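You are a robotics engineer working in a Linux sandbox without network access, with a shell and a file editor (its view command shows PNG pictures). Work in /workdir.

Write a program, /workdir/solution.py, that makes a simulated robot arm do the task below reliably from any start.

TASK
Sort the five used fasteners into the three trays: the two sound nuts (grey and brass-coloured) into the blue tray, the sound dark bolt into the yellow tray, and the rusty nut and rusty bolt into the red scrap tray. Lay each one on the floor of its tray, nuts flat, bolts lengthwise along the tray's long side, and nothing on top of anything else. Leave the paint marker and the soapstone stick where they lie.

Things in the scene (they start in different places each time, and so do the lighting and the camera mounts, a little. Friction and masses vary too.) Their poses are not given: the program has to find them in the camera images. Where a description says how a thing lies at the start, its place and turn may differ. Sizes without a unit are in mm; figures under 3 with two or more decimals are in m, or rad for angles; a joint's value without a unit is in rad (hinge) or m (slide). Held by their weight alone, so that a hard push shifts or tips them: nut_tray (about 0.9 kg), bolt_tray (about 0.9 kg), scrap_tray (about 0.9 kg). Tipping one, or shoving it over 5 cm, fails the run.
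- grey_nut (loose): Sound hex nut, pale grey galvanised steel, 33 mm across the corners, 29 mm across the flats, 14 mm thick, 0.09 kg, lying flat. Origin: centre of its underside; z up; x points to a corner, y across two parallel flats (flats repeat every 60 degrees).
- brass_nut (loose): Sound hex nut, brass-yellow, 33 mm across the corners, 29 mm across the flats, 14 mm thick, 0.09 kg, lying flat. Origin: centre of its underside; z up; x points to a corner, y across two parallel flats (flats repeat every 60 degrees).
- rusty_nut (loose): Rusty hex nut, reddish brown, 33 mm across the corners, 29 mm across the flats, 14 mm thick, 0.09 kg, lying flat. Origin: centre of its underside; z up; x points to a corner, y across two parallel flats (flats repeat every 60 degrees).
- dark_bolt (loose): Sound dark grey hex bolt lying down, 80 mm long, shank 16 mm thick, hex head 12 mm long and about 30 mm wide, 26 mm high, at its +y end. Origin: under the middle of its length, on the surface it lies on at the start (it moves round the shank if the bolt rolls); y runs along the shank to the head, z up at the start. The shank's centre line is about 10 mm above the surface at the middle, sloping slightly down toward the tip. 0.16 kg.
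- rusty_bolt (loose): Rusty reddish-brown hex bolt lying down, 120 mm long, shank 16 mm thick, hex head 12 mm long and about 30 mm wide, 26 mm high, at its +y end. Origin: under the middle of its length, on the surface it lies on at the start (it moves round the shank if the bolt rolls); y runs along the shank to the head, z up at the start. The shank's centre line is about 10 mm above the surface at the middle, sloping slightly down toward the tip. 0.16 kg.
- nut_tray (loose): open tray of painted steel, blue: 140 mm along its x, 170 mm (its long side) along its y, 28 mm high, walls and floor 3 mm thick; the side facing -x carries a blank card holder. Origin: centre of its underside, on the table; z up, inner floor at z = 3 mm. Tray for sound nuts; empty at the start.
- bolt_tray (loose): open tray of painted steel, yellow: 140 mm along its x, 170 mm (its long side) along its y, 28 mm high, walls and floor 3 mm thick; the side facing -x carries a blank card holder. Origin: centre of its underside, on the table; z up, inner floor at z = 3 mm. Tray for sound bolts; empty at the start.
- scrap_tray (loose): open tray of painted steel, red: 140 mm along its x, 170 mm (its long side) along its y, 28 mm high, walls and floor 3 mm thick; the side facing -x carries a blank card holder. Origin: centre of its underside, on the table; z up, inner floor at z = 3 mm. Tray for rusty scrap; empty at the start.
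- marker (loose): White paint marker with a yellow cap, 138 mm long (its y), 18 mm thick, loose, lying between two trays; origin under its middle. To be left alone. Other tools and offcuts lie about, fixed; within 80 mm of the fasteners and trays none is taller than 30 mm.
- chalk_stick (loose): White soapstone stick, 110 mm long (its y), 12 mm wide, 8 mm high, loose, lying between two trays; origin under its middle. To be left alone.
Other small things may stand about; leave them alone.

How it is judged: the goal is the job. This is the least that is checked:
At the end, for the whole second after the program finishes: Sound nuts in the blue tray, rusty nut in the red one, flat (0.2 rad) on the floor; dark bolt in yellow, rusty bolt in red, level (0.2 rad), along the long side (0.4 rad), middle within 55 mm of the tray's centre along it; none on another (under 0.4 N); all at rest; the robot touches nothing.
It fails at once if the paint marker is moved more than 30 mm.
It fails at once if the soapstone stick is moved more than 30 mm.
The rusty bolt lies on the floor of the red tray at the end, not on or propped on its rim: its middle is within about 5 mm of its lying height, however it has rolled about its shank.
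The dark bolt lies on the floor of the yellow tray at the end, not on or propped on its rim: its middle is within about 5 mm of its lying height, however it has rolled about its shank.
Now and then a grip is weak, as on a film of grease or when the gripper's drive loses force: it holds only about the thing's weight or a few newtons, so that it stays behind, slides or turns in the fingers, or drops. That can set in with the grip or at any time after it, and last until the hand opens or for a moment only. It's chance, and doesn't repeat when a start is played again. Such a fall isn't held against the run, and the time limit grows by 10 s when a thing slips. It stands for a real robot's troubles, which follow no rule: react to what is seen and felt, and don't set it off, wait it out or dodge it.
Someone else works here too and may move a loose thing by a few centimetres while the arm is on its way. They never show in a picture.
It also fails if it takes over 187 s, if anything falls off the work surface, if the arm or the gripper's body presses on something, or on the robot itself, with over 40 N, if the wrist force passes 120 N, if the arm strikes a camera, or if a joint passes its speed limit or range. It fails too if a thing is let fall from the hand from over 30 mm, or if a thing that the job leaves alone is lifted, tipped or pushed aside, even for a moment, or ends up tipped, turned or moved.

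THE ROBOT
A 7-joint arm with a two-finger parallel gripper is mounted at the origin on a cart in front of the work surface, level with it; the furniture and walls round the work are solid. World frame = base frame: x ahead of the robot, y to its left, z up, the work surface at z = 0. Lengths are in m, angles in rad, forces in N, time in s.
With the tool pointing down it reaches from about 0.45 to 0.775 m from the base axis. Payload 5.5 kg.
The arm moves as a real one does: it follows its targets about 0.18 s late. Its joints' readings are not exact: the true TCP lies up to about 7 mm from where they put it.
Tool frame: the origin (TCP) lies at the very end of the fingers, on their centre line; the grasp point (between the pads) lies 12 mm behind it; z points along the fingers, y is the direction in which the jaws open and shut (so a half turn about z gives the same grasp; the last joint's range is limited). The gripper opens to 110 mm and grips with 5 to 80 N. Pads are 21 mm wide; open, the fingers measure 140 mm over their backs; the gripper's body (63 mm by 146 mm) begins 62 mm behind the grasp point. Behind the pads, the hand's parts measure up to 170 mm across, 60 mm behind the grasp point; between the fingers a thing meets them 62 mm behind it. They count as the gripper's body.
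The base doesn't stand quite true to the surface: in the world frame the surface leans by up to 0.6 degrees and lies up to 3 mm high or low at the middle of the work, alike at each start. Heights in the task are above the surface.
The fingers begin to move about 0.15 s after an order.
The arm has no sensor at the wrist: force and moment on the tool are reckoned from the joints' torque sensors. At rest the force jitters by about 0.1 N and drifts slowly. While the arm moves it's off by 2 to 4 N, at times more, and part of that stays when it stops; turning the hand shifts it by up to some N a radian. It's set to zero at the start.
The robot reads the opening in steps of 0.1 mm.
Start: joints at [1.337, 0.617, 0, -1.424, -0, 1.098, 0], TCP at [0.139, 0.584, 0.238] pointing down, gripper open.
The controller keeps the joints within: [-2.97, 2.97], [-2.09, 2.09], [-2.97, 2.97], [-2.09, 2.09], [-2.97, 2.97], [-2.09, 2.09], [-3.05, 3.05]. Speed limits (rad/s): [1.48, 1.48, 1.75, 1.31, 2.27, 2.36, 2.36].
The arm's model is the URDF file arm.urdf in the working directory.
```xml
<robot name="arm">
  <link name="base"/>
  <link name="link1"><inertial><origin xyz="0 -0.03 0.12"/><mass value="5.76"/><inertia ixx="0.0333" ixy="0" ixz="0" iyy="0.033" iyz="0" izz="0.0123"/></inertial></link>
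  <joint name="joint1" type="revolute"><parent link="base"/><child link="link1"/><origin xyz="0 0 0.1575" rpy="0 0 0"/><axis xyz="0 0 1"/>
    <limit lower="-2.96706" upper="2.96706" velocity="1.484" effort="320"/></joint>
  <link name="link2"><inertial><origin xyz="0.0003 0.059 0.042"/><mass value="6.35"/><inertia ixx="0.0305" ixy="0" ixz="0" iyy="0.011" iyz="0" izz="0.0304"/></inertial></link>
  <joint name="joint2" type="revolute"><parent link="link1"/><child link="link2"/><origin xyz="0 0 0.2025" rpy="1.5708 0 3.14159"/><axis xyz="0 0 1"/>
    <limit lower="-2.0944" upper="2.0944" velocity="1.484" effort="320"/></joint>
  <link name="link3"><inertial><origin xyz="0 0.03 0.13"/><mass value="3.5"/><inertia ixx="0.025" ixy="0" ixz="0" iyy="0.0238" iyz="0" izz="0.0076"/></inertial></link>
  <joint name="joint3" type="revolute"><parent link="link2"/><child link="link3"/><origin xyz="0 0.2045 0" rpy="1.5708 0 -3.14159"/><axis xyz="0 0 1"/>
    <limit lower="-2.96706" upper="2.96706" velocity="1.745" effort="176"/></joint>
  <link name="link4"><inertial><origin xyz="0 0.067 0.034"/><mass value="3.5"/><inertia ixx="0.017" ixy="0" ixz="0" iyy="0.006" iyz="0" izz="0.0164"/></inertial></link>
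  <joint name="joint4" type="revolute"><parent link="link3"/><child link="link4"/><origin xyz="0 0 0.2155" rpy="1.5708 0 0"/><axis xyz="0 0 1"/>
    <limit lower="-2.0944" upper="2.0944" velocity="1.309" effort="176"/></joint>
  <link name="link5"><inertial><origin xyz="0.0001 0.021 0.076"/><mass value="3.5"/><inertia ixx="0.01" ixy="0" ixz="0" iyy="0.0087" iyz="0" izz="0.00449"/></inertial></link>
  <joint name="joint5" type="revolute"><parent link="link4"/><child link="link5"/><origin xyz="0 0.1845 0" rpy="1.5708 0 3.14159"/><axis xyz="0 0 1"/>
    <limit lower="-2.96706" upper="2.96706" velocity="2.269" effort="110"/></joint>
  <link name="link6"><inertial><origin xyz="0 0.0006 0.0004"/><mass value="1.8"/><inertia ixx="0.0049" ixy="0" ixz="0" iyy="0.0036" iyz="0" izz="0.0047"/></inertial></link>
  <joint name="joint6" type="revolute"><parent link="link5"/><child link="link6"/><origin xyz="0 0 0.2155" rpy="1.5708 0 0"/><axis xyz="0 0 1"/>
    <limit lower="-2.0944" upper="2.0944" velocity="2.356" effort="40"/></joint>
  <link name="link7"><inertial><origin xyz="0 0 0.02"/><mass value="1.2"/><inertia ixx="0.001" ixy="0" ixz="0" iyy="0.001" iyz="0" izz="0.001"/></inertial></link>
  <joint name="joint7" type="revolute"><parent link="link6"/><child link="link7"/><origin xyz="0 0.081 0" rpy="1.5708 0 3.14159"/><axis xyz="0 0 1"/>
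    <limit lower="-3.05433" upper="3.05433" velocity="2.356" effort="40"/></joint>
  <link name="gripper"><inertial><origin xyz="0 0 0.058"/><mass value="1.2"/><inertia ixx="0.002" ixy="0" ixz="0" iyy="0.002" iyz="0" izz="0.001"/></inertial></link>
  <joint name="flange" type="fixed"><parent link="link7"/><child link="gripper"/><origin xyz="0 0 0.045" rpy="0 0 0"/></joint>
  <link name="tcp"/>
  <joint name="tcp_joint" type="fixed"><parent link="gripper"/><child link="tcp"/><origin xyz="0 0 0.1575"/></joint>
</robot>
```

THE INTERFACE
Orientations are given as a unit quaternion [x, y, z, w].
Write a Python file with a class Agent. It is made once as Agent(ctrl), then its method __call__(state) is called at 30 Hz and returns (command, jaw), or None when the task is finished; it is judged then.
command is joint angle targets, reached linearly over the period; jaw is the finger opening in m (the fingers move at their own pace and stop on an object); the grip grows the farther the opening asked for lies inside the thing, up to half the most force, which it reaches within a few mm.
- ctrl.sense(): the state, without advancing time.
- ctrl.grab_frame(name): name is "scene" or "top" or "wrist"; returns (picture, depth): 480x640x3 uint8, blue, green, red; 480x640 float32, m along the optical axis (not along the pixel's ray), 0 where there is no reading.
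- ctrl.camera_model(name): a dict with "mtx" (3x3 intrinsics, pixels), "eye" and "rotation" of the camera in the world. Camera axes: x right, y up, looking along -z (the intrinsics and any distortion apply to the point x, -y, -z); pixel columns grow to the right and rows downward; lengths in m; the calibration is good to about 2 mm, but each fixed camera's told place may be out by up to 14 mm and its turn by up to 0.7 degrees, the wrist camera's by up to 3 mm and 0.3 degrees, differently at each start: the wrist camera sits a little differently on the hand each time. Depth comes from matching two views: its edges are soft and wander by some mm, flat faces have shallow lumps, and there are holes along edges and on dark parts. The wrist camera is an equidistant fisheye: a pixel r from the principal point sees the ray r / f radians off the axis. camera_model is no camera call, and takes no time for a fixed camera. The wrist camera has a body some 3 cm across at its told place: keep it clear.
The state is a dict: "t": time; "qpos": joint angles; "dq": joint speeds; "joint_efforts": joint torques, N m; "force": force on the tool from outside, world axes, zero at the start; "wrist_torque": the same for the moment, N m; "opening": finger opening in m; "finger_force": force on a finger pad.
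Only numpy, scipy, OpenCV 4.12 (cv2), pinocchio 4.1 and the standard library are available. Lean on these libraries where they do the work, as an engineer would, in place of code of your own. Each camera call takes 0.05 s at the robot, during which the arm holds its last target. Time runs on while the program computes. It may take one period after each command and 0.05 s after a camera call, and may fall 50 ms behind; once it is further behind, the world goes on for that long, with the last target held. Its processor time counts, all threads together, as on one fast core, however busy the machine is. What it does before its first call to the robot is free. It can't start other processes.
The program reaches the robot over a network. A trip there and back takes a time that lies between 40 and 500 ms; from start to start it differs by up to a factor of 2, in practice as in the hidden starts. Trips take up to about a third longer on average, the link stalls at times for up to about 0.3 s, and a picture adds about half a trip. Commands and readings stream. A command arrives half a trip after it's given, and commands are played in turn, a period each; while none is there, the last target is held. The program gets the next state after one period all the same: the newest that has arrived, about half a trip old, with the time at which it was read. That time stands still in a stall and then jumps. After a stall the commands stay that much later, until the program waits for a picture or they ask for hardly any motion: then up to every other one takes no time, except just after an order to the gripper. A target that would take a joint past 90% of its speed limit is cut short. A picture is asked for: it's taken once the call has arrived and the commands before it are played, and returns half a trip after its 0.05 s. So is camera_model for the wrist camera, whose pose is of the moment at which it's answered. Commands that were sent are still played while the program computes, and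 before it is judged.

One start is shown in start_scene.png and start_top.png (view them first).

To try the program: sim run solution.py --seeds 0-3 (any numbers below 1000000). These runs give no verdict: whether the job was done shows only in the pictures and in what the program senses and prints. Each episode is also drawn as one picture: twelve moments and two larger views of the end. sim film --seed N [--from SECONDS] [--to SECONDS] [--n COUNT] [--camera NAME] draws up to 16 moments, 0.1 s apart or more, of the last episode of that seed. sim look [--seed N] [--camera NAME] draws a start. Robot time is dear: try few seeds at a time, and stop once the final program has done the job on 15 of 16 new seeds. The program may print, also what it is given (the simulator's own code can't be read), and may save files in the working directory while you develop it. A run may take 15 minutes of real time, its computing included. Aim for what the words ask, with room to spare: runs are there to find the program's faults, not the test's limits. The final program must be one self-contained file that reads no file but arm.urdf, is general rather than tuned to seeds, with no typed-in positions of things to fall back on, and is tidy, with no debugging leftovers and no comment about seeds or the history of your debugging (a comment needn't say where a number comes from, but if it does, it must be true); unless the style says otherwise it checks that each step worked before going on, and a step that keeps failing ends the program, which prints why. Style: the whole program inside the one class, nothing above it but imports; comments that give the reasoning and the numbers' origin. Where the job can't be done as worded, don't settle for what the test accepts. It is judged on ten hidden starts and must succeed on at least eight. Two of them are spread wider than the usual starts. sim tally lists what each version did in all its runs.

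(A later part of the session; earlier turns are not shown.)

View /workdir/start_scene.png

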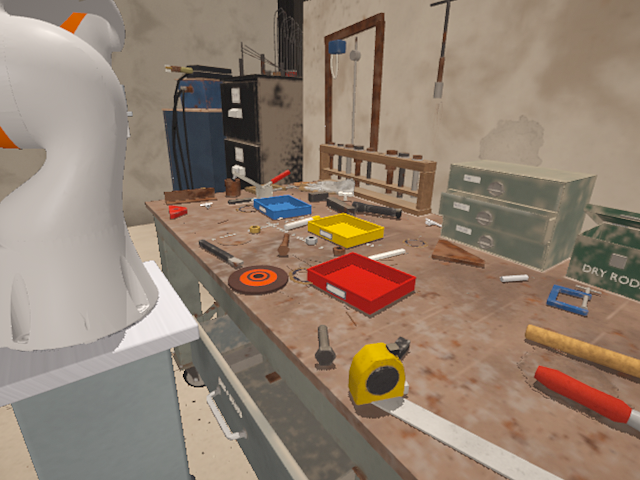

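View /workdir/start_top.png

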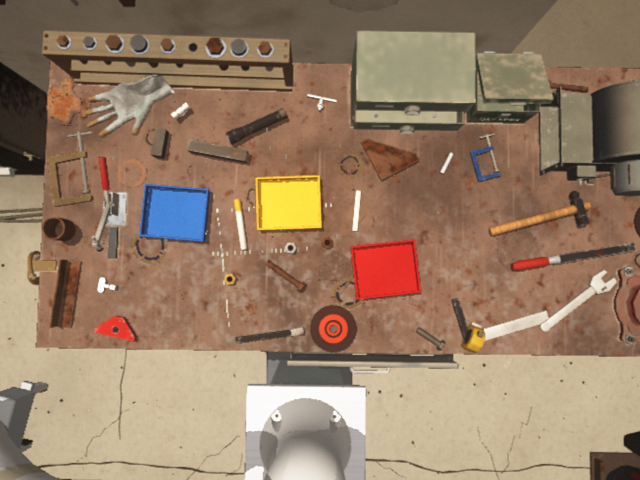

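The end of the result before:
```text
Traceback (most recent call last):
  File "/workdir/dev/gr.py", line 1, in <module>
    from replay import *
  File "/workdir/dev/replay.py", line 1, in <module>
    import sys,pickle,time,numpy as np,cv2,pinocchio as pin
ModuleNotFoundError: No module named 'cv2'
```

```bash
cd /workdir; python3 dev/gr.py 447783 455324 440990 432723 | sed 's/np.float64//g'
```

```text
447783 7.3 0.01 rusty bolt stray 0 0 maxh 0.027 ((0.008), 0.034, (0.003), (-0.09))
447783 8.7 0.01 rusty bolt stray 0 0 maxh 0.027 ((0.008), 0.034, (0.003), (0.0))
447783 19.7 0.01 rusty bolt stray 7 6 maxh 0.054 ((0.008), 0.034, (0.0204), (0.01))
447783 22.7 0.01 dark bolt stray 0 0 maxh 0.027 ((0.008), 0.034, (0.0033), (-0.04))
447783 24.1 0.01 dark bolt stray 0 0 maxh 0.027 ((0.008), 0.034, (0.0034), (-0.0))
447783 36.0 0.01 dark bolt stray 0 0 maxh 0.030 ((0.008), 0.034, (0.0064), (0.0))
455324 6.1 0.01 rusty bolt stray 0 0 maxh 0.028 ((0.008), 0.034, (0.003), (0.0))
455324 7.4 0.01 rusty bolt stray 0 0 maxh 0.028 ((0.008), 0.034, (0.003), (-0.0))
455324 18.2 0.01 rusty bolt stray 0 0 maxh 0.030 ((0.008), 0.034, (0.006), (0.0))
455324 20.6 0.01 dark bolt stray 0 0 maxh 0.069 ((0.008), 0.034, (0.0033), (0.04))
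455324 22.0 0.01 dark bolt stray 0 0 maxh 0.070 ((0.008), 0.034, (0.0032), (0.01))
455324 33.7 0.01 dark bolt stray 0 0 maxh 0.030 ((0.008), 0.028, (0.0062), (-0.01))
455324 36.0 0.01 rusty nut stray 0 0 maxh 0.028 ((0.0), 0.047, (0.003), (0.19))
455324 37.2 0.01 rusty nut stray 0 0 maxh 0.028 ((0.0), 0.047, (0.003), (0.04))
455324 47.4 0.01 rusty nut stray 0 0 maxh 0.030 ((0.0), 0.047, (0.006), (0.0))
455324 49.3 0.01 grey nut stray 0 0 maxh 0.015 ((0.0), 0.047, (0.003), (0.56))
455324 50.5 0.01 grey nut stray 0 0 maxh 0.015 ((0.0), 0.047, (0.003), (0.02))
455324 59.8 0.01 grey nut stray 0 0 maxh 0.028 ((0.0), 0.047, (0.006), (-0.01))
455324 62.5 0.01 brass nut stray 0 0 maxh 0.030 ((0.0), 0.047, (0.003), (-0.45))
455324 63.7 0.01 brass nut stray 0 0 maxh 0.030 ((0.0), 0.047, (0.003), (0.02))
455324 73.8 0.01 brass nut stray 0 0 maxh 0.028 ((0.0), 0.047, (0.006), (0.05))
440990 7.0 0.01 rusty bolt stray 0 0 maxh 0.028 ((0.008), 0.034, (0.0031), (-0.07))
440990 8.3 0.01 rusty bolt stray 0 0 maxh 0.028 ((0.008), 0.034, (0.003), (-0.0))
440990 18.6 0.01 rusty bolt stray 0 0 maxh 0.030 ((0.008), 0.034, (0.006), (-0.0))
440990 21.3 0.01 dark bolt stray 0 0 maxh 0.028 ((0.008), 0.034, (0.0034), (-0.01))
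440990 22.6 0.01 dark bolt stray 0 0 maxh 0.028 ((0.008), 0.034, (0.0034), (0.0))
440990 33.9 0.01 dark bolt stray 0 0 maxh 0.030 ((0.008), 0.034, (0.0065), (-0.0))
440990 35.3 0.01 rusty nut stray 0 0 maxh 0.028 ((0.0), 0.047, (0.003), (0.2))
440990 36.6 0.01 rusty nut stray 0 0 maxh 0.028 ((0.0), 0.047, (0.003), (-0.02))
440990 45.4 0.01 rusty nut stray 0 0 maxh 0.030 ((0.0), 0.047, (0.006), (0.03))
440990 46.6 0.01 grey nut stray 0 0 maxh 0.028 ((0.0), 0.047, (0.003), (0.38))
440990 47.9 0.01 grey nut stray 0 0 maxh 0.028 ((0.0), 0.047, (0.003), (-0.02))
440990 56.6 0.01 grey nut stray 0 0 maxh 0.028 ((0.0), 0.047, (0.006), (0.09))
440990 60.5 0.01 brass nut stray 0 0 maxh 0.028 ((0.0), 0.047, (0.003), (-0.15))
440990 61.7 0.01 brass nut stray 0 0 maxh 0.028 ((0.0), 0.047, (0.003), (0.23))
440990 62.9 0.01 brass nut stray 0 0 maxh 0.028 ((0.0), 0.047, (0.003), (-0.01))
440990 74.8 0.01 brass nut stray 0 0 maxh 0.028 ((0.0), 0.047, (0.006), (-0.04))
432723 6.1 0.01 rusty bolt stray 0 0 maxh 0.027 ((0.008), 0.034, (0.0032), (-0.01))
432723 7.4 0.01 rusty bolt stray 0 0 maxh 0.027 ((0.008), 0.034, (0.0032), (0.0))
432723 19.5 0.01 rusty bolt stray 0 0 maxh 0.030 ((0.008), 0.034, (0.006), (-0.0))
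432723 21.9 0.01 dark bolt stray 0 0 maxh 0.028 ((0.008), 0.034, (0.0032), (-0.07))
432723 23.2 0.01 dark bolt stray 0 0 maxh 0.028 ((0.008), 0.034, (0.0032), (0.0))
432723 33.6 0.01 dark bolt stray 0 0 maxh 0.030 ((0.008), 0.034, (0.0064), (-0.0))
432723 36.8 0.01 rusty nut stray 0 0 maxh 0.028 ((0.0), 0.047, (0.003), (-0.29))
432723 38.0 0.01 rusty nut stray 0 0 maxh 0.028 ((0.0), 0.047, (0.003), (0.11))
432723 47.4 0.01 rusty nut stray 0 0 maxh 0.030 ((0.0), 0.047, (0.006), (-0.0))
432723 49.4 0.01 grey nut stray 0 0 maxh 0.028 ((0.0), 0.047, (0.003), (-0.04))
432723 50.6 0.01 grey nut stray 0 0 maxh 0.028 ((0.0), 0.047, (0.003), (-0.08))
432723 59.0 0.01 grey nut stray 0 0 maxh 0.028 ((0.0), 0.047, (0.006), (0.11))
432723 61.0 0.01 brass nut stray 0 0 maxh 0.028 ((0.0), 0.047, (0.003), (0.15))
432723 62.3 0.01 brass nut stray 0 0 maxh 0.028 ((0.0), 0.047, (0.003), (0.02))
432723 71.4 0.01 brass nut stray 0 0 maxh 0.028 ((0.0), 0.047, (0.006), (-0.11))
```

```bash
cd /workdir; python3 - <<'E'
s=open('dev/mishap.py').read()
s=s.replace("r=super().plan_grasp(p,v); return r","""r=super().plan_grasp(p,v)
        if r and m and m[0]=='edge': r.pose[4]=-m[6]; r.pose[2]+=0.0065; r.above+=.01
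        return r""")
open('dev/mishap.py','w').write(s)
E
echo 400 > dev/tmax
cat > dev/mishap.json <<'E'
{"rusty bolt":["hang",0.00015,-0.016],"dark bolt":["put","red",-0.03,0.0,0.9,0.036,0],"rusty nut":["edge","red",-0.03,0.0,1.57,0.024,0.75],"grey nut":["put","yellow",0.0,-0.0665,1.57,0.008,0]}
E
sim run dev/mishap.py --seeds 10 | grep -v 'tray \[' | cut -c1-170
```

```text
seed 10: ran (61.76 s, 3.65 s of it while the program computed)
  peaks (forces smoothed over 0.04 s; joint_speed as a share of its limit): {'wrist_N': 12.01, 'joint_speed': 0.59}
  printed:
       6.3 s    find rusty bolt True d=0.014 [0.5227 0.125  0.0105] [ 0.0061 -0.045  -0.4114]
       7.6 s    find rusty bolt True d=0.000 [0.5227 0.125  0.0106] [ 0.0152 -0.0462 -0.4119]
      10.5 s  MISHAP rusty bolt ['hang', 0.00015, -0.016]
      15.6 s    hand True n=3818 [-0.016   0.     -0.0076]->[ 0.0041 -0.0001  0.0273] [ 0.3052 -1.5763  0.3569] F=40.0 w=0.0153
      27.0 s    find rusty bolt True d=0.069 [0.8699 0.0078 0.0135] [ 0.0319 -0.0484  0.5244]
      27.0 s  rusty bolt lies in the red tray
      33.6 s    find dark bolt True d=0.011 [0.4835 0.0196 0.0107] [-0.0019 -0.0741 -1.2455]
      34.9 s    find dark bolt True d=0.002 [0.4829 0.021  0.0106] [-0.0145 -0.0745 -1.2436]
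      37.5 s  MISHAP dark bolt ['put', 'red', -0.03, 0.0, 0.9, 0.036, 0]
      52.2 s    find dark bolt True d=0.014 [0.8398 0.0078 0.0227] [ 0.3322 -0.3264 -0.1371]
      52.2 s  dark bolt: no room for the fingers
      60.3 s    find rusty nut True d=0.010 [ 0.3541 -0.2513  0.0071] [ 0.0116 -0.0134 -0.3879]
      60.3 s  giving up: cannot reach [ 0.338 -0.235  0.069]
    saved 441698
seed 10 drawn, picture: /workdir/pics/film_27_10.png
1 run
```

```bash
cd /workdir; python3 dev/lg.py 441698 15.4 26 6; sim film --seed 10 --from 14 --to 27 --n 16 --camera top
```

View /workdir/pics/film_27_10.png

```text
16.07 [0.7421 0.0626 0.1029] 0.1030 jaw 0.0140 0.0153 ff 40.0 [ 0.6  1.1 -2.4]
16.27 [0.7421 0.0625 0.1029] 0.1030 jaw 0.0140 0.0153 ff 40.0 [ 0.4  1.4 -2.4]
16.47 [0.7429 0.0608 0.1029] 0.1030 jaw 0.0140 0.0153 ff 40.0 [ 1.3  2.2 -2.2]
16.67 [0.7454 0.0556 0.1028] 0.1030 jaw 0.0140 0.0153 ff 40.0 [-0.1  0.4 -2.1]
16.87 [0.7498 0.0459 0.1027] 0.1030 jaw 0.0140 0.0153 ff 40.0 [ 0.2  1.8 -0.6]
17.07 [0.7559 0.0326 0.1025] 0.1030 jaw 0.0140 0.0153 ff 40.1 [-2.2  6.  -2.1]
17.27 [0.7622 0.0163 0.1023] 0.1030 jaw 0.0140 0.0154 ff 40.0 [-2.6  5.2 -0.9]
17.47 [ 0.7685 -0.0004  0.1025] 0.1030 jaw 0.0140 0.0153 ff 40.0 [-1.9  2.3 -2.6]
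17.67 [ 0.7738 -0.0152  0.1027] 0.1030 jaw 0.0140 0.0153 ff 39.9 [ 0.1  2.6 -0.5]
17.87 [ 0.7776 -0.026   0.1028] 0.1030 jaw 0.0140 0.0150 ff 39.9 [-0.4  2.   0.9]
18.07 [ 0.7795 -0.0321  0.1029] 0.1027 jaw 0.0140 0.0150 ff 40.1 [-0.9  2.   1.3]
18.27 [ 0.7802 -0.0345  0.103 ] 0.0936 jaw 0.0140 0.0149 ff 39.2 [ 1.8 -1.8  0.5]
18.47 [ 0.7804 -0.0349  0.1004] 0.0864 jaw 0.0140 0.0149 ff 37.9 [ 1.6 -4.   7.8]
18.67 [ 0.7805 -0.035   0.0913] 0.0863 jaw 0.0152 0.0149 ff 39.0 [ 1.  -5.3  7. ]
18.87 [ 0.7804 -0.035   0.0872] 0.0863 jaw 0.0152 0.0154 ff 17.3 [ 0.9 -4.8  3.7]
19.07 [ 0.7803 -0.035   0.0866] 0.0846 jaw 0.0152 0.0155 ff 14.1 [ 0.4 -4.9  4. ]
19.27 [ 0.7804 -0.035   0.086 ] 0.0833 jaw 0.0152 0.0155 ff 14.4 [ 0.6 -4.5  4.4]
19.47 [ 0.7803 -0.0349  0.0843] 0.0828 jaw 0.0152 0.0155 ff 14.6 [ 0.9 -4.7  3.8]
19.67 [ 0.7804 -0.0348  0.0835] 0.0799 jaw 0.0152 0.0155 ff 14.8 [ 0.8 -5.   3.5]
19.87 [ 0.7825 -0.0331  0.0822] 0.0758 jaw 0.0152 0.0155 ff 15.0 [-0.  -5.3  3.6]
20.07 [ 0.7877 -0.0284  0.0789] 0.0733 jaw 0.0152 0.0156 ff 18.6 [ 1.6 -5.6  4.3]
20.27 [ 0.7933 -0.0233  0.0754] 0.0730 jaw 0.0152 0.0157 ff 22.1 [ 2.5 -6.8  5.8]
20.47 [ 0.7959 -0.0208  0.0737] 0.0704 jaw 0.0152 0.0157 ff 23.7 [ 1.  -7.4  5.8]
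20.67 [ 0.7971 -0.02    0.0728] 0.0643 jaw 0.0152 0.0157 ff 24.4 [ 0.7 -7.8  6.8]
20.87 [ 0.801  -0.0173  0.069 ] 0.0590 jaw 0.0152 0.0158 ff 28.7 [ 2.2 -8.6  6.3]
21.06 [ 0.8064 -0.0136  0.0633] 0.0577 jaw 0.0152 0.0160 ff 34.1 [ 1.4 -9.5  6.9]
21.27 [ 0.8105 -0.0106  0.0592] 0.0562 jaw 0.0152 0.0161 ff 37.6 [ 4.  -8.5  5.2]
21.47 [ 0.8116 -0.0098  0.0581] 0.0500 jaw 0.0152 0.0161 ff 38.1 [ 3.  -9.1  5.6]
21.67 [ 0.8137 -0.0091  0.055 ] 0.0423 jaw 0.0152 0.0161 ff 40.4 [ -0.6 -11.6  10.2]
21.87 [ 0.8183 -0.0071  0.0482] 0.0385 jaw 0.0152 0.0161 ff 42.5 [ 1.2 -9.4  7.3]
22.07 [ 0.8225 -0.0052  0.0417] 0.0382 jaw 0.0152 0.0163 ff 42.5 [ 0.8 -9.7  7. ]
22.27 [ 0.8241 -0.0045  0.0391] 0.0382 jaw 0.0263 0.0163 ff 42.7 [  1.4 -10.3   6.8]
22.47 [ 0.8242 -0.0039  0.0383] 0.0382 jaw 0.0263 0.0238 ff 0.2 [ 1.8 -2.2  1. ]
22.67 [ 0.8243 -0.0038  0.0383] 0.0382 jaw 0.0263 0.0262 ff 0.0 [ 2.1 -2.6  1.7]
22.87 [ 0.8243 -0.0038  0.0382] 0.0383 jaw 0.0263 0.0263 ff 0.0 [ 2.  -2.6  1.5]
23.07 [ 0.8243 -0.0038  0.0383] 0.0576 jaw 0.0263 0.0263 ff 0.0 [ 2.  -2.5  1.4]
23.27 [ 0.8241 -0.0037  0.0426] 0.0943 jaw 0.0263 0.0263 ff 0.0 [ 1.4 -2.6 -2.5]
23.46 [ 0.8243 -0.0037  0.0685] 0.1031 jaw 0.0360 0.0263 ff 0.0 [ 2.  -3.1 -1. ]
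23.67 [ 0.8246 -0.0037  0.0966] 0.1231 jaw 0.0360 0.0263 ff 0.0 [ 2.2 -1.7  0.5]
23.87 [ 0.8242 -0.0037  0.1072] 0.1481 jaw 0.0360 0.0348 ff 0.0 [ 1.5 -1.8 -1.4]
24.07 [ 0.8244 -0.0037  0.1324] 0.1490 jaw 0.0360 0.0360 ff 0.0 [ 1.9 -2.6  0.5]
24.27 [ 0.8244 -0.0037  0.1468] 0.1490 jaw 0.0360 0.0360 ff 0.0 [ 2.7 -1.8  0.9]
24.47 [ 0.8244 -0.0036  0.1486] 0.1490 jaw 0.0360 0.0360 ff 0.0 [ 2.7 -1.8  0.5]
24.67 [ 0.8251 -0.0028  0.1488] 0.1490 jaw 0.0360 0.0360 ff 0.0 [ 1.9 -1.7  1. ]
24.87 [ 0.8263 -0.0014  0.1489] 0.1490 jaw 0.0360 0.0360 ff 0.0 [ 1.7 -1.7  0.5]
25.06 [0.8279 0.0005 0.1488] 0.1490 jaw 0.0360 0.0360 ff 0.0 [ 1.3 -2.1  0. ]
25.27 [0.8299 0.0031 0.1487] 0.1490 jaw 0.0360 0.0360 ff 0.0 [ 2.2 -2.9 -0.4]
25.47 [0.8318 0.0055 0.1488] 0.1490 jaw 0.0360 0.0360 ff 0.0 [ 1.6 -1.3 -0.3]
25.67 [0.8335 0.0075 0.1488] 0.1490 jaw 0.0360 0.0360 ff 0.0 [ 1.  -1.7 -0.4]
25.87 [0.8346 0.0088 0.1489] 0.1490 jaw 0.0360 0.0360 ff 0.0 [ 1.3 -1.7 -0.3]
picture: /workdir/pics/part_1_10.png
```

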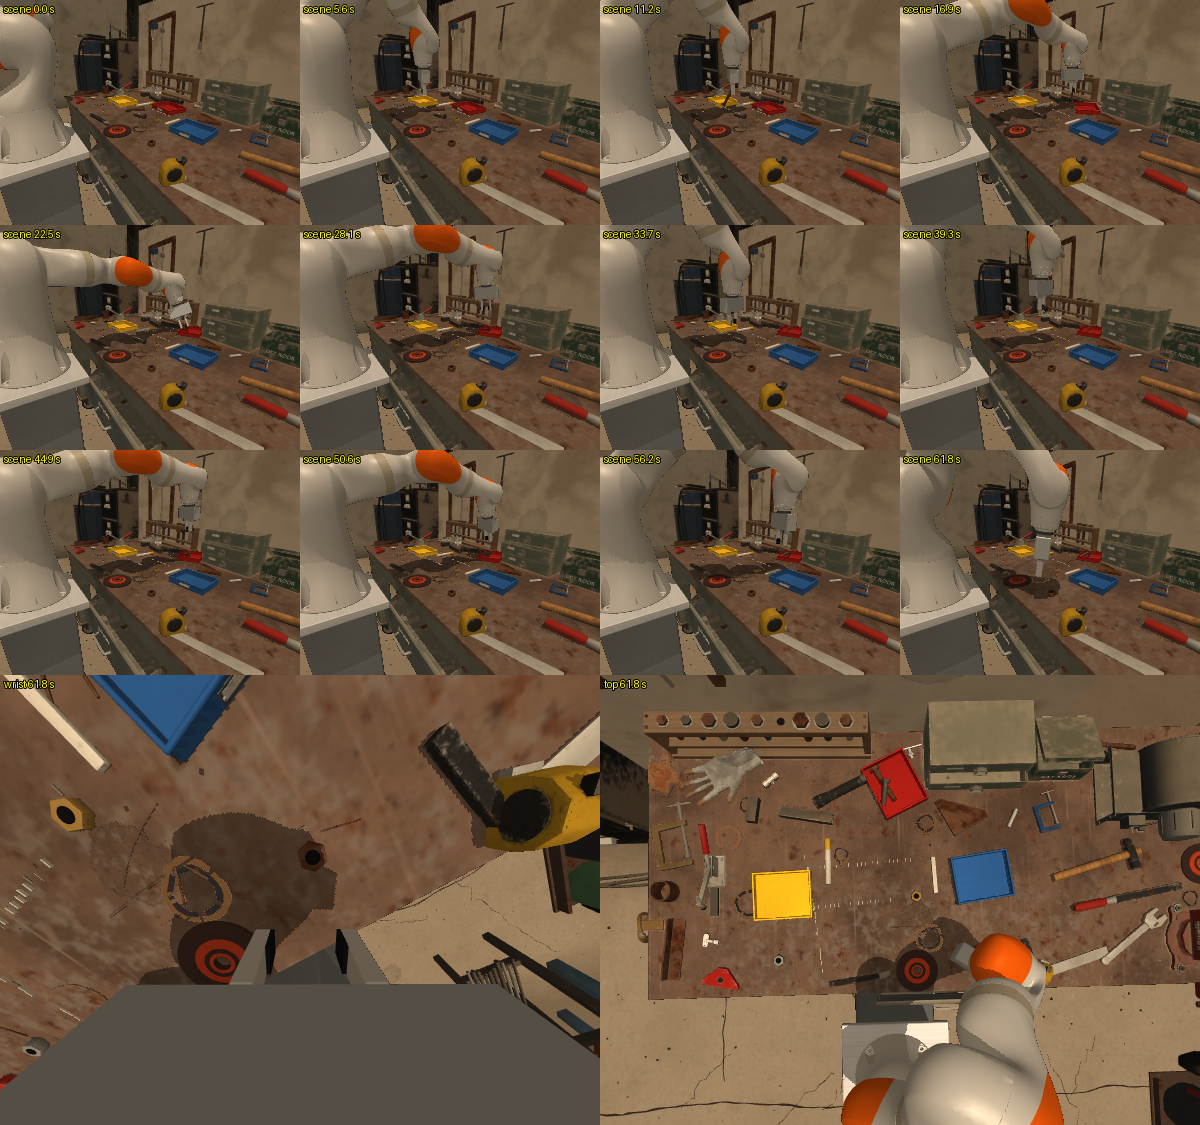

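```bash
cd /workdir; PYTHONPATH=dev python3 - <<'E'
from ed import Ed
rep=Ed()
s=rep.s
a=s.index("        if self.lost_at is None:\n            height = self.carry");b=s.index("        if self.lost_at is None:\n            yield from self.lay(")
rep(s[a:b],'''        if self.lost_at is None and part.length:
            yield from self.check_load(part)   # a bolt that has swung down would sweep the bench
        if self.lost_at is None:
            height = self.carry_height(part)
            yield from self.travel(self.viewpoint(slot, yaw, height, self.LOOK_BACK / 2), speed=0.4)
        if self.lost_at is None:
            view = yield from self.check_load(part)
''')
rep('''    def lay(self, part''','''    def check_load(self, part):
        """Looks at how the fastener sits in the fingers, and lifts it higher if it hangs low."""
        view = yield from self.look()
        if self.lost_at is None:
            seen = self.find_in_hand(part, view)
            if not seen:
                self.note(part, "not made out in the hand")
            part.droop = abs(part.in_hand.rotation[2, 0]) if seen else 1.0
            yield from self.rise(self.carry_height(part))
        return view

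    def lay(self, part''')
rep('''        part.in_hand.translation[1] = 0.0   # the jaws centre it
''','''        part.in_hand.translation[1] = 0.0   # the jaws centre it
        part.droop = 0.0
''')
rep("in_hand=None, tries","in_hand=None, droop=0.0, tries")
rep('''        """High enough to clear the rims even if a bolt swings to hang from the fingers."""
        return self.RIM + (part.length / 2 + 0.015 if part.length else 0.035)
''','''        """High enough to clear the rims even if a bolt swings about its middle. One that droops
        (the sine of its slope) may also slide until it hangs by its end."""
        return self.RIM + (part.length * max(0.5, part.droop) + 0.015 if part.length else 0.035)
''')
rep('''        stages = self.plan_lay(part, slot, yaw, floor)
''','''        # Up to 0.7 rad of pitch the hand's body stays above the rim, and that takes a nut held on
        # edge past its tipping point. Less has to do where the wrist runs out of range.
        for most_pitch in (0.7, 0.5, 0.25, 0.0):
            stages = self.plan_lay(part, slot, yaw, floor, most_pitch)
            if all(self.joint_path(self.path(self.hand, stage)) for stage in (stages[0], stages[-1])):
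                break
''')
rep('''        halt = max(floor''','''        if part.droop > 0.3:
            self.jaw = self.width(part) - self.EASED   # it may well touch down early
        halt = max(floor''')
s=rep.s
a=s.index("        if part.droop > 0.3:");b=s.index("        halt = max(floor")
blk=s[a:b]; rep(blk,""); rep("        # Had the fastener just dropped",blk+"        # Had the fastener just dropped")
rep("def plan_lay(self, part, slot, yaw, floor):","def plan_lay(self, part, slot, yaw, floor, most_pitch):")
rep("""        # Pitching the hand makes up for 0.7 rad: so far the hand's body stays above the rim, and
        # a nut held on edge is past its tipping point.
""","")
rep("np.clip(slope, -0.7, 0.7) if","np.clip(slope, -most_pitch, most_pitch) if")
rep("# A bolt that hangs steeper is stood","# A bolt that hangs too steeply to be levelled by pitch is stood")
rep("- radius) / self.WRIST_TO_TCP\n","- radius) / (self.WRIST_TO_TCP * np.cos(pose[4]))\n")
s=rep.s
a=s.index("    def inverse(self");b=s.index("    def path(self")
rep(s[a:b],'''    def inverse(self, goal, q):
        """Damped Newton steps from q, None if out of reach. Joint 3 stays put to keep the elbow up."""
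        for _ in range(40):
            now = self.forward(q)
            error = np.r_[goal.translation - now.translation, pin.log3(goal.rotation @ now.rotation.T)]
            if np.abs(error).max() < 1e-5:
                break
            jacobian = pin.computeFrameJacobian(self.model, self.data, q, self.tcp,
                                                pin.LOCAL_WORLD_ALIGNED)
            jacobian[:, 2] = 0.0
            step = jacobian.T @ np.linalg.solve(jacobian @ jacobian.T + 1e-5 * np.eye(6), error)
            q = np.clip(q + step.clip(-0.2, 0.2), self.model.lowerPositionLimit + 0.02,
                        self.model.upperPositionLimit - 0.02)
        return q if np.abs(error).max() < 0.002 else None

    def joint_path(self, poses):
        """Joint angles along hand poses that begin with the present one, None if out of reach."""
        joints = [self.q]
        for pose in poses[1:]:
            joints.append(self.inverse(self.tool(pose), joints[-1]))
            if joints[-1] is None:
                return None
        return joints

''')
rep('''        poses, joints = self.path(self.hand, goal), [self.q]
        for pose in poses[1:]:
            joints.append(self.inverse(self.tool(pose), joints[-1]))
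''','''        poses = self.path(self.hand, goal)
        joints = self.joint_path(poses)
        if joints is None:
            raise RuntimeError(f"the arm cannot reach {goal[:3].round(3)}")
''')
E
cat > dev/reach.py <<'E'
from replay import *
a,c,F=load('447783');q0=a.q.copy();h0=a.hand.copy();bad=[]
for r in (.3,.34,.37,.4,.43,.5,.6,.7,.78,.82,.86,.9):
  for z in (.003,.09,.16,.24):
    for tw in (-2.7,-1.5,0,1.5,2.7):
        g=np.r_[r*np.cos(-.6),r*np.sin(-.6),z,tw-.6,0]
        if not a.joint_path(a.path(h0,g)): bad.append((r,z,tw))
print(bad);bad=[]
for r in (.45,.5,.6,.7,.76):
  for tw in np.arange(-2.7,2.8,.6):
    g=np.r_[r,0,.07,tw,0];a.q=q0;a.q=a.joint_path(a.path(h0,g))[-1]
    for p in (-.7,.7):
        J=a.joint_path(a.path(g,np.r_[r,0,.01,tw,p]))
        if not J or np.abs(np.diff(J,axis=0)).max()>.25: bad.append((r,round(float(tw),1),p,bool(J)))
print(bad)
E
python3 dev/reach.py
```

```text
[(0.3, 0.09, -2.7), (0.3, 0.09, -1.5), (0.3, 0.09, 0), (0.3, 0.09, 1.5), (0.3, 0.09, 2.7)]
[(0.6, -0.3, -0.7, True), (0.6, 0.3, -0.7, True)]
```

```bash
cd /workdir; PYTHONPATH=dev python3 - <<'E'
from ed import Ed
rep=Ed()
rep("""        lean = (np.clip(radius, *self.WRIST_RADII) - radius) / (self.WRIST_TO_TCP * np.cos(pose[4]))
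""","""        shortfall = np.clip(radius, *self.WRIST_RADII) - radius
        lean = np.arcsin(np.clip(shortfall / (self.WRIST_TO_TCP * np.cos(pose[4])), -0.7, 0.7))
""")
rep("above=ground + top + 0.012)","above=pose[2] - tips + top + 0.012)")
E
python3 dev/reach.py
cat > dev/mishap.json <<'E'
{"rusty bolt":["hang",0.00015,-0.016],"dark bolt":["put","red",-0.02,0.0,0.9,0.036,0],"rusty nut":["edge","blue",0.0,0.0,1.57,0.024,0.75],"grey nut":["put","yellow",-0.042,-0.066,1.57,0.008,0]}
E
sim run dev/mishap.py --seeds 10 | grep -v 'tray \[' | cut -c1-170
```

```text
[]
[(0.6, -0.3, -0.7, True), (0.6, 0.3, -0.7, True)]
seed 10: stopped at 115.12 s: the force at the wrist passed 120 N (115.12 s, 5.23 s of it while the program computed)
  peaks (forces smoothed over 0.04 s; joint_speed as a share of its limit): {'wrist_N': 121.88, 'joint_speed': 0.7}
  printed:
       6.4 s    find rusty bolt True d=0.014 [0.5228 0.1249 0.0106] [-0.0089 -0.045  -0.4115]
       7.7 s    find rusty bolt True d=0.002 [0.5207 0.1259 0.0105] [ 0.0082 -0.045  -0.4119]
      10.5 s  MISHAP rusty bolt ['hang', 0.00015, -0.016]
      13.2 s    hand True n=3902 [-0.016   0.     -0.0075]->[0.0014 0.0001 0.0304] [-0.0356  1.4842  0.0257] F=40.0 w=0.0153
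      17.0 s    hand True n=4630 [0.0014 0.0001 0.0304]->[0.0013 0.0001 0.0306] [-0.0049 -0.0002  0.0253] F=40.0 w=0.0153
      25.9 s    find rusty bolt True d=0.002 [0.7386 0.03   0.0135] [ 0.0047 -0.0475 -1.6596]
      25.9 s  rusty bolt lies in the red tray
      29.6 s    find dark bolt True d=0.011 [0.4833 0.0198 0.0107] [-0.0064 -0.0744 -1.2453]
      30.9 s    find dark bolt True d=0.002 [0.4828 0.0213 0.0107] [-0.0279 -0.0716 -1.2456]
      33.4 s  MISHAP dark bolt ['put', 'red', -0.02, 0.0, 0.9, 0.036, 0]
      41.0 s    find dark bolt True d=0.015 [0.7013 0.0449 0.0134] [-0.0116 -0.0751 -2.3262]
      42.3 s    find dark bolt True d=0.001 [0.7004 0.0444 0.0136] [-0.0189 -0.0742 -2.3186]
      45.5 s    hand True n=6135 [ 0.008   0.     -0.0074]->[ 0.0085 -0.0001 -0.0075] [-0.03   -0.0124 -0.0041] F=40.0 w=0.0152
      47.9 s    hand True n=6166 [ 0.0085 -0.0001 -0.0075]->[ 0.0084 -0.0001 -0.0075] [0.0115 0.0037 0.0024] F=40.0 w=0.0152
      52.8 s    find dark bolt True d=0.002 [0.5407 0.3167 0.0139] [ 0.0109 -0.0741 -1.5495]
      52.8 s  dark bolt lies in the yellow tray
      56.1 s    find rusty nut True d=0.011 [ 0.354  -0.2523  0.0071] [ 0.0101 -0.0042 -0.267 ]
      57.9 s    find rusty nut True d=0.003 [ 0.3556 -0.2542  0.0071] [ 0.0031 -0.0025 -0.3282]
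      60.4 s  MISHAP rusty nut ['edge', 'blue', 0.0, 0.0, 1.57, 0.024, 0.75]
      70.5 s    find rusty nut True d=0.011 [ 0.5869 -0.2727  0.0169] [ 1.5478 -0.0118  0.0871]
      71.7 s    find rusty nut True d=0.000 [ 0.5869 -0.273   0.0168] [1.5682 0.0059 0.0933]
      76.0 s    hand True n=3563 [-0.     0.    -0.008]->[ 0.0003  0.0001 -0.008 ] [-0.006  -0.0094 -0.0066] F=40.0 w=0.0310
     106.1 s    find rusty nut True d=0.008 [0.6743 0.0354 0.0099] [-0.0057  0.0006  0.4567]
     106.1 s  rusty nut lies in the red tray
     108.5 s    find grey nut True d=0.015 [0.3465 0.3338 0.0073] [-0.0007 -0.0006 -0.0517]
     109.7 s    find grey nut True d=0.001 [0.347  0.3343 0.0074] [0.0001 0.006  0.0034]
     112.1 s  MISHAP grey nut ['put', 'yellow', -0.042, -0.066, 1.57, 0.008, 0]
seed 10 drawn, picture: /workdir/pics/film_28_10.png
1 run
```

```bash
cd /workdir; PYTHONPATH=dev python3 - <<'E'
from ed import Ed
rep=Ed()
s=rep.s
a=s.index("        # The time law peaks");b=s.index('        resting = self.state')
rep(s[a:b],'''        # Each stretch takes what the hand's speed or 75% of a joint's limit allows, and the time
        # law (minimum jerk) peaks at 1.875 times its mean speed.
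        stretches = np.c_[np.linalg.norm(np.diff(poses[:, :3], axis=0), axis=1) / speed,
                          np.abs(np.diff(joints, axis=0)) / (0.75 * self.model.velocityLimit)].max(1)
        times = np.r_[0.0, np.cumsum(stretches + 1e-6)]
        steps = int(self.RATE * max(1.875 * times[-1], 0.2 if brief else 0.5))
        table, knots = np.c_[poses, joints], times / times[-1]
''')
s=open('dev/mishap.py').read()
s=s.replace("        _,tray,x","""        if m[0]=='drop':
            s.dropping=(s.trays[m[1]],m[2]); yield from super().deliver(p); return
        _,tray,x""")
s=s.replace("s.up=0","s.dropping=None; s.n=0")
s+='''
    def __call__(s,st):
        r=super().__call__(st)
        if r and s.dropping and s.wall_distance(s.dropping[0],s.forward(st['qpos']).translation[None])[0]<s.dropping[1]: s.dropping=None; s.n=8; s.say('DROP')
        if r and s.n: s.n-=1; return r[0],r[1]+0.006
        return r
'''
open('dev/mishap.py','w').write(s)
E
cat > dev/mishap.json <<'E'
{"rusty bolt":["drop","red",0.07],"dark bolt":["drop","yellow",0.06],"rusty nut":["drop","red",0.08],"grey nut":["drop","blue",0.06],"brass nut":["drop","blue",0.1]}
E
sim run dev/mishap.py --seeds 8,9 | grep -v 'tray \[' | cut -c1-170
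```

```text
seed 8: stopped at 104.34 s: the program stopped with an error, or used up its computing time (104.34 s, 8.83 s of it while the program computed)
  peaks (forces smoothed over 0.04 s; joint_speed as a share of its limit): {'wrist_N': 8.51, 'joint_speed': 0.72}; upsets: ['grey_nut was moved 16 mm at 42.2 s']
  printed:
    Traceback (most recent call last):
      File "/workdir/dev/mishap.py", line 31, in __call__
        r=super().__call__(st)
      File "<string>", line 28, in __call__
    OSError: [Errno 27] File too large
       6.0 s    find rusty bolt True d=0.002 [0.5397 0.0343 0.0107] [-0.0157 -0.046   0.3825]
       7.3 s    find rusty bolt True d=0.002 [0.5379 0.034  0.0106] [ 0.0127 -0.0459  0.3843]
      10.1 s  MISHAP rusty bolt ['drop', 'red', 0.07]
      10.1 s  DROP
      10.7 s    hand False n=19 [ 0.008   0.     -0.0076]->[ 0.008   0.     -0.0076] [ 0. -0.  0.] F=0.0 w=0.0172
      10.7 s  rusty bolt: not made out in the hand
      11.3 s  rusty bolt: slipped from the fingers
      13.0 s    find rusty bolt True d=0.035 [0.5211 0.0622 0.0117] [-0.0591 -0.0647  0.5607]
      14.2 s    find rusty bolt True d=0.002 [0.5196 0.0615 0.0116] [-0.0316 -0.0669  0.5627]
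      17.6 s    hand True n=8341 [ 0.008   0.     -0.0075]->[ 0.0081 -0.0001 -0.0076] [0.4939 0.007  0.0292] F=40.0 w=0.0152
      19.6 s    hand True n=8384 [ 0.0081 -0.0001 -0.0076]->[ 0.008  -0.0001 -0.0076] [-0.0079 -0.0002 -0.0005] F=40.0 w=0.0152
      24.6 s    find rusty bolt True d=0.002 [ 0.5927 -0.1106  0.0147] [ 0.5034 -0.0638  1.4747]
      24.6 s  rusty bolt lies in the red tray
      26.9 s    find dark bolt True d=0.004 [0.3747 0.224  0.011 ] [-0.0288 -0.0751 -2.1312]
      28.1 s    find dark bolt True d=0.001 [0.3748 0.2245 0.0111] [-0.017  -0.0752 -2.1318]
      30.7 s  MISHAP dark bolt ['drop', 'yellow', 0.06]
      30.7 s  dark bolt: slipped from the fingers
      32.4 s    find dark bolt True d=0.005 [0.374  0.2215 0.011 ] [-0.0031 -0.0734 -2.1354]
      33.7 s    find dark bolt True d=0.001 [0.3739 0.2222 0.0111] [ 0.0146 -0.075  -2.1348]
      36.9 s    hand True n=7009 [-0.008   0.     -0.0074]->[-0.008  -0.0001 -0.0075] [0.0062 0.0088 0.0038] F=32.7 w=0.0153
      37.5 s  DROP
      38.4 s    hand False n=0 [-0.008  -0.0001 -0.0075]->[-0.008  -0.0001 -0.0075] [ 0. -0.  0.] F=0.0 w=0.0140
      38.4 s  dark bolt: not made out in the hand
      38.9 s  dark bolt: slipped from the fingers
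      40.6 s    find dark bolt True d=0.014 [0.5194 0.2436 0.0138] [-0.0169 -0.0734 -1.5446]
      40.6 s  dark bolt lies in the yellow tray
      42.8 s    find rusty nut True d=0.005 [ 0.4398 -0.1653  0.0071] [ 0.0023 -0.0005  0.5027]
      44.0 s    find rusty nut True d=0.001 [ 0.4411 -0.1649  0.007 ] [-0.0009 -0.0005  0.427 ]
      46.3 s  MISHAP rusty nut ['drop', 'red', 0.08]
      46.3 s  DROP
      47.0 s  rusty nut: slipped from the fingers
      48.7 s    find rusty nut True d=0.058 [ 0.4323 -0.1118  0.0071] [-0.0033  0.0003 -0.1159]
      49.9 s    find rusty nut True d=0.000 [ 0.4326 -0.1117  0.0071] [ 0.0047 -0.0031 -0.1547]
      53.3 s    hand True n=3972 [-0.      0.     -0.0041]->[-0.0003 -0.     -0.0042] [0.0166 0.0135 0.001 ] F=40.0 w=0.0282
      57.7 s    find rusty nut True d=0.002 [ 0.5378 -0.1052  0.0099] [-0.0086  0.0044 -0.0177]
      57.7 s  rusty nut lies in the red tray
      59.3 s    find grey nut True d=0.018 [ 0.3282 -0.2881  0.0071] [ 0.0019  0.0026 -0.419 ]
      60.5 s    find grey nut True d=0.002 [ 0.33   -0.2871  0.0071] [-0.0049  0.0058 -0.4314]
      62.9 s  MISHAP grey nut ['drop', 'blue', 0.06]
      63.5 s  DROP
      64.6 s  grey nut: slipped from the fingers
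      66.4 s    find grey nut True d=0.036 [ 0.4661 -0.336   0.01  ] [-0.0044  0.0063  0.0884]
      66.4 s  grey nut lies in the blue tray
      69.8 s    find brass nut True d=0.002 [0.4271 0.4025 0.0073] [ 0.0046 -0.0062 -0.1151]
      70.9 s    find brass nut True d=0.001 [0.4262 0.4033 0.0072] [-0.0003  0.0006  0.0145]
      73.3 s  MISHAP brass nut ['drop', 'blue', 0.1]
      76.1 s  DROP
      77.2 s  brass nut: slipped from the fingers
      78.9 s    find brass nut True d=0.034 [ 0.4926 -0.3222  0.0099] [0.0033 0.0113 0.3461]
      78.9 s  brass nut lies in the blue tray
      89.4 s    find grey nut True d=0.005 [ 0.4681 -0.336   0.01  ] [-0.0048 -0.0001  0.1458]
      89.4 s  grey nut lies in the blue tray
      99.9 s    find brass nut True d=0.008 [ 0.4903 -0.3223  0.0099] [ 0.0089 -0.0083  0.3486]
      99.9 s  brass nut lies in the blue tray
     103.8 s  all five fasteners lie in their trays
seed 9: ran (71.61 s, 6.8 s of it while the program computed)
  peaks (forces smoothed over 0.04 s; joint_speed as a share of its limit): {'wrist_N': 9.13, 'joint_speed': 0.74}; upsets: ['grey_nut was moved 22 mm at 24.5 s']
  printed:
       4.9 s    find rusty bolt True d=0.020 [0.3119 0.3435 0.0109] [ 0.0116 -0.0471  1.3599]
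       6.2 s    find rusty bolt True d=0.002 [0.3112 0.3411 0.0107] [ 0.0046 -0.0474  1.3621]
       9.0 s  MISHAP rusty bolt ['drop', 'red', 0.07]
       9.0 s  DROP
       9.6 s    hand False n=0 [ 0.008   0.     -0.0076]->[ 0.008   0.     -0.0076] [ 0. -0.  0.] F=0.0 w=0.0172
       9.6 s  rusty bolt: not made out in the hand
      10.2 s  rusty bolt: slipped from the fingers
      12.0 s    find rusty bolt True d=0.011 [0.3065 0.3396 0.0109] [ 0.0104 -0.0466  1.3271]
      13.3 s    find rusty bolt True d=0.001 [0.3062 0.3386 0.0107] [-0.0001 -0.0466  1.3322]
      16.7 s    hand True n=8354 [ 0.008   0.     -0.0076]->[ 0.0082  0.0001 -0.0078] [-0.0076  0.0063  0.0007] F=40.0 w=0.0152
      18.4 s    hand True n=8296 [ 0.0082  0.0001 -0.0078]->[ 0.0083  0.0001 -0.0078] [-0.0035  0.0013  0.001 ] F=40.0 w=0.0152
      23.7 s    find rusty bolt True d=0.002 [0.4754 0.2568 0.0136] [ 0.0097 -0.0494  1.5863]
      23.7 s  rusty bolt lies in the red tray
      26.2 s    find dark bolt True d=0.021 [ 0.4203 -0.2511  0.0107] [ 0.0032 -0.0756 -2.3316]
      27.6 s    find dark bolt True d=0.000 [ 0.4205 -0.2508  0.0107] [-0.0054 -0.0764 -2.3296]
      30.2 s  MISHAP dark bolt ['drop', 'yellow', 0.06]
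      30.8 s    hand True n=6887 [-0.008   0.     -0.0074]->[-0.0079  0.0001 -0.0075] [ 0.0053 -0.0015  0.0027] F=40.0 w=0.0152
      32.2 s  DROP
      33.2 s  dark bolt: slipped from the fingers
      35.1 s    find dark bolt True d=0.007 [0.6792 0.0076 0.0136] [ 0.0017 -0.0732 -1.512 ]
      35.1 s  dark bolt lies in the yellow tray
      37.1 s    find rusty nut True d=0.020 [ 0.4752 -0.1029  0.007 ] [ 0.0028 -0.0075 -0.1579]
      38.3 s    find rusty nut True d=0.002 [ 0.4772 -0.1039  0.007 ] [ 0.0009 -0.0024 -0.1393]
      40.7 s  MISHAP rusty nut ['drop', 'red', 0.08]
      41.9 s  DROP
      43.0 s  rusty nut: slipped from the fingers
      44.9 s    find rusty nut True d=0.024 [0.439  0.2291 0.0102] [-0.0005  0.0011  0.2783]
      44.9 s  rusty nut lies in the red tray
      46.4 s    find grey nut True d=0.041 [0.4151 0.0118 0.0072] [ 0.0036 -0.0027  0.3049]
      47.6 s    find grey nut True d=0.002 [0.413  0.0119 0.0071] [ 0.0036 -0.0046  0.3167]
      50.1 s  MISHAP grey nut ['drop', 'blue', 0.06]
      51.4 s  DROP
      52.6 s  grey nut: slipped from the fingers
      54.5 s    find grey nut True d=0.045 [ 0.5742 -0.1874  0.0099] [ 0.0005 -0.0088 -0.3661]
      54.5 s  grey nut lies in the blue tray
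      56.4 s    find brass nut True d=0.025 [0.4569 0.1055 0.0071] [ 0.0036 -0.0063 -0.3008]
      57.7 s    find brass nut True d=0.001 [0.4576 0.1061 0.0071] [-0.0001  0.0019 -0.2682]
      60.1 s  MISHAP brass nut ['drop', 'blue', 0.1]
      61.2 s  DROP
      62.3 s  brass nut: slipped from the fingers
      64.2 s    find brass nut True d=0.007 [ 0.5467 -0.2282  0.0099] [-0.0017  0.0084 -0.3149]
      64.2 s  brass nut lies in the blue tray
      67.9 s  all five fasteners lie in their trays
    saved 431155
seed 8 drawn, picture: /workdir/pics/film_30_8.png
seed 9 drawn, picture: /workdir/pics/film_30_9.png
2 run
```

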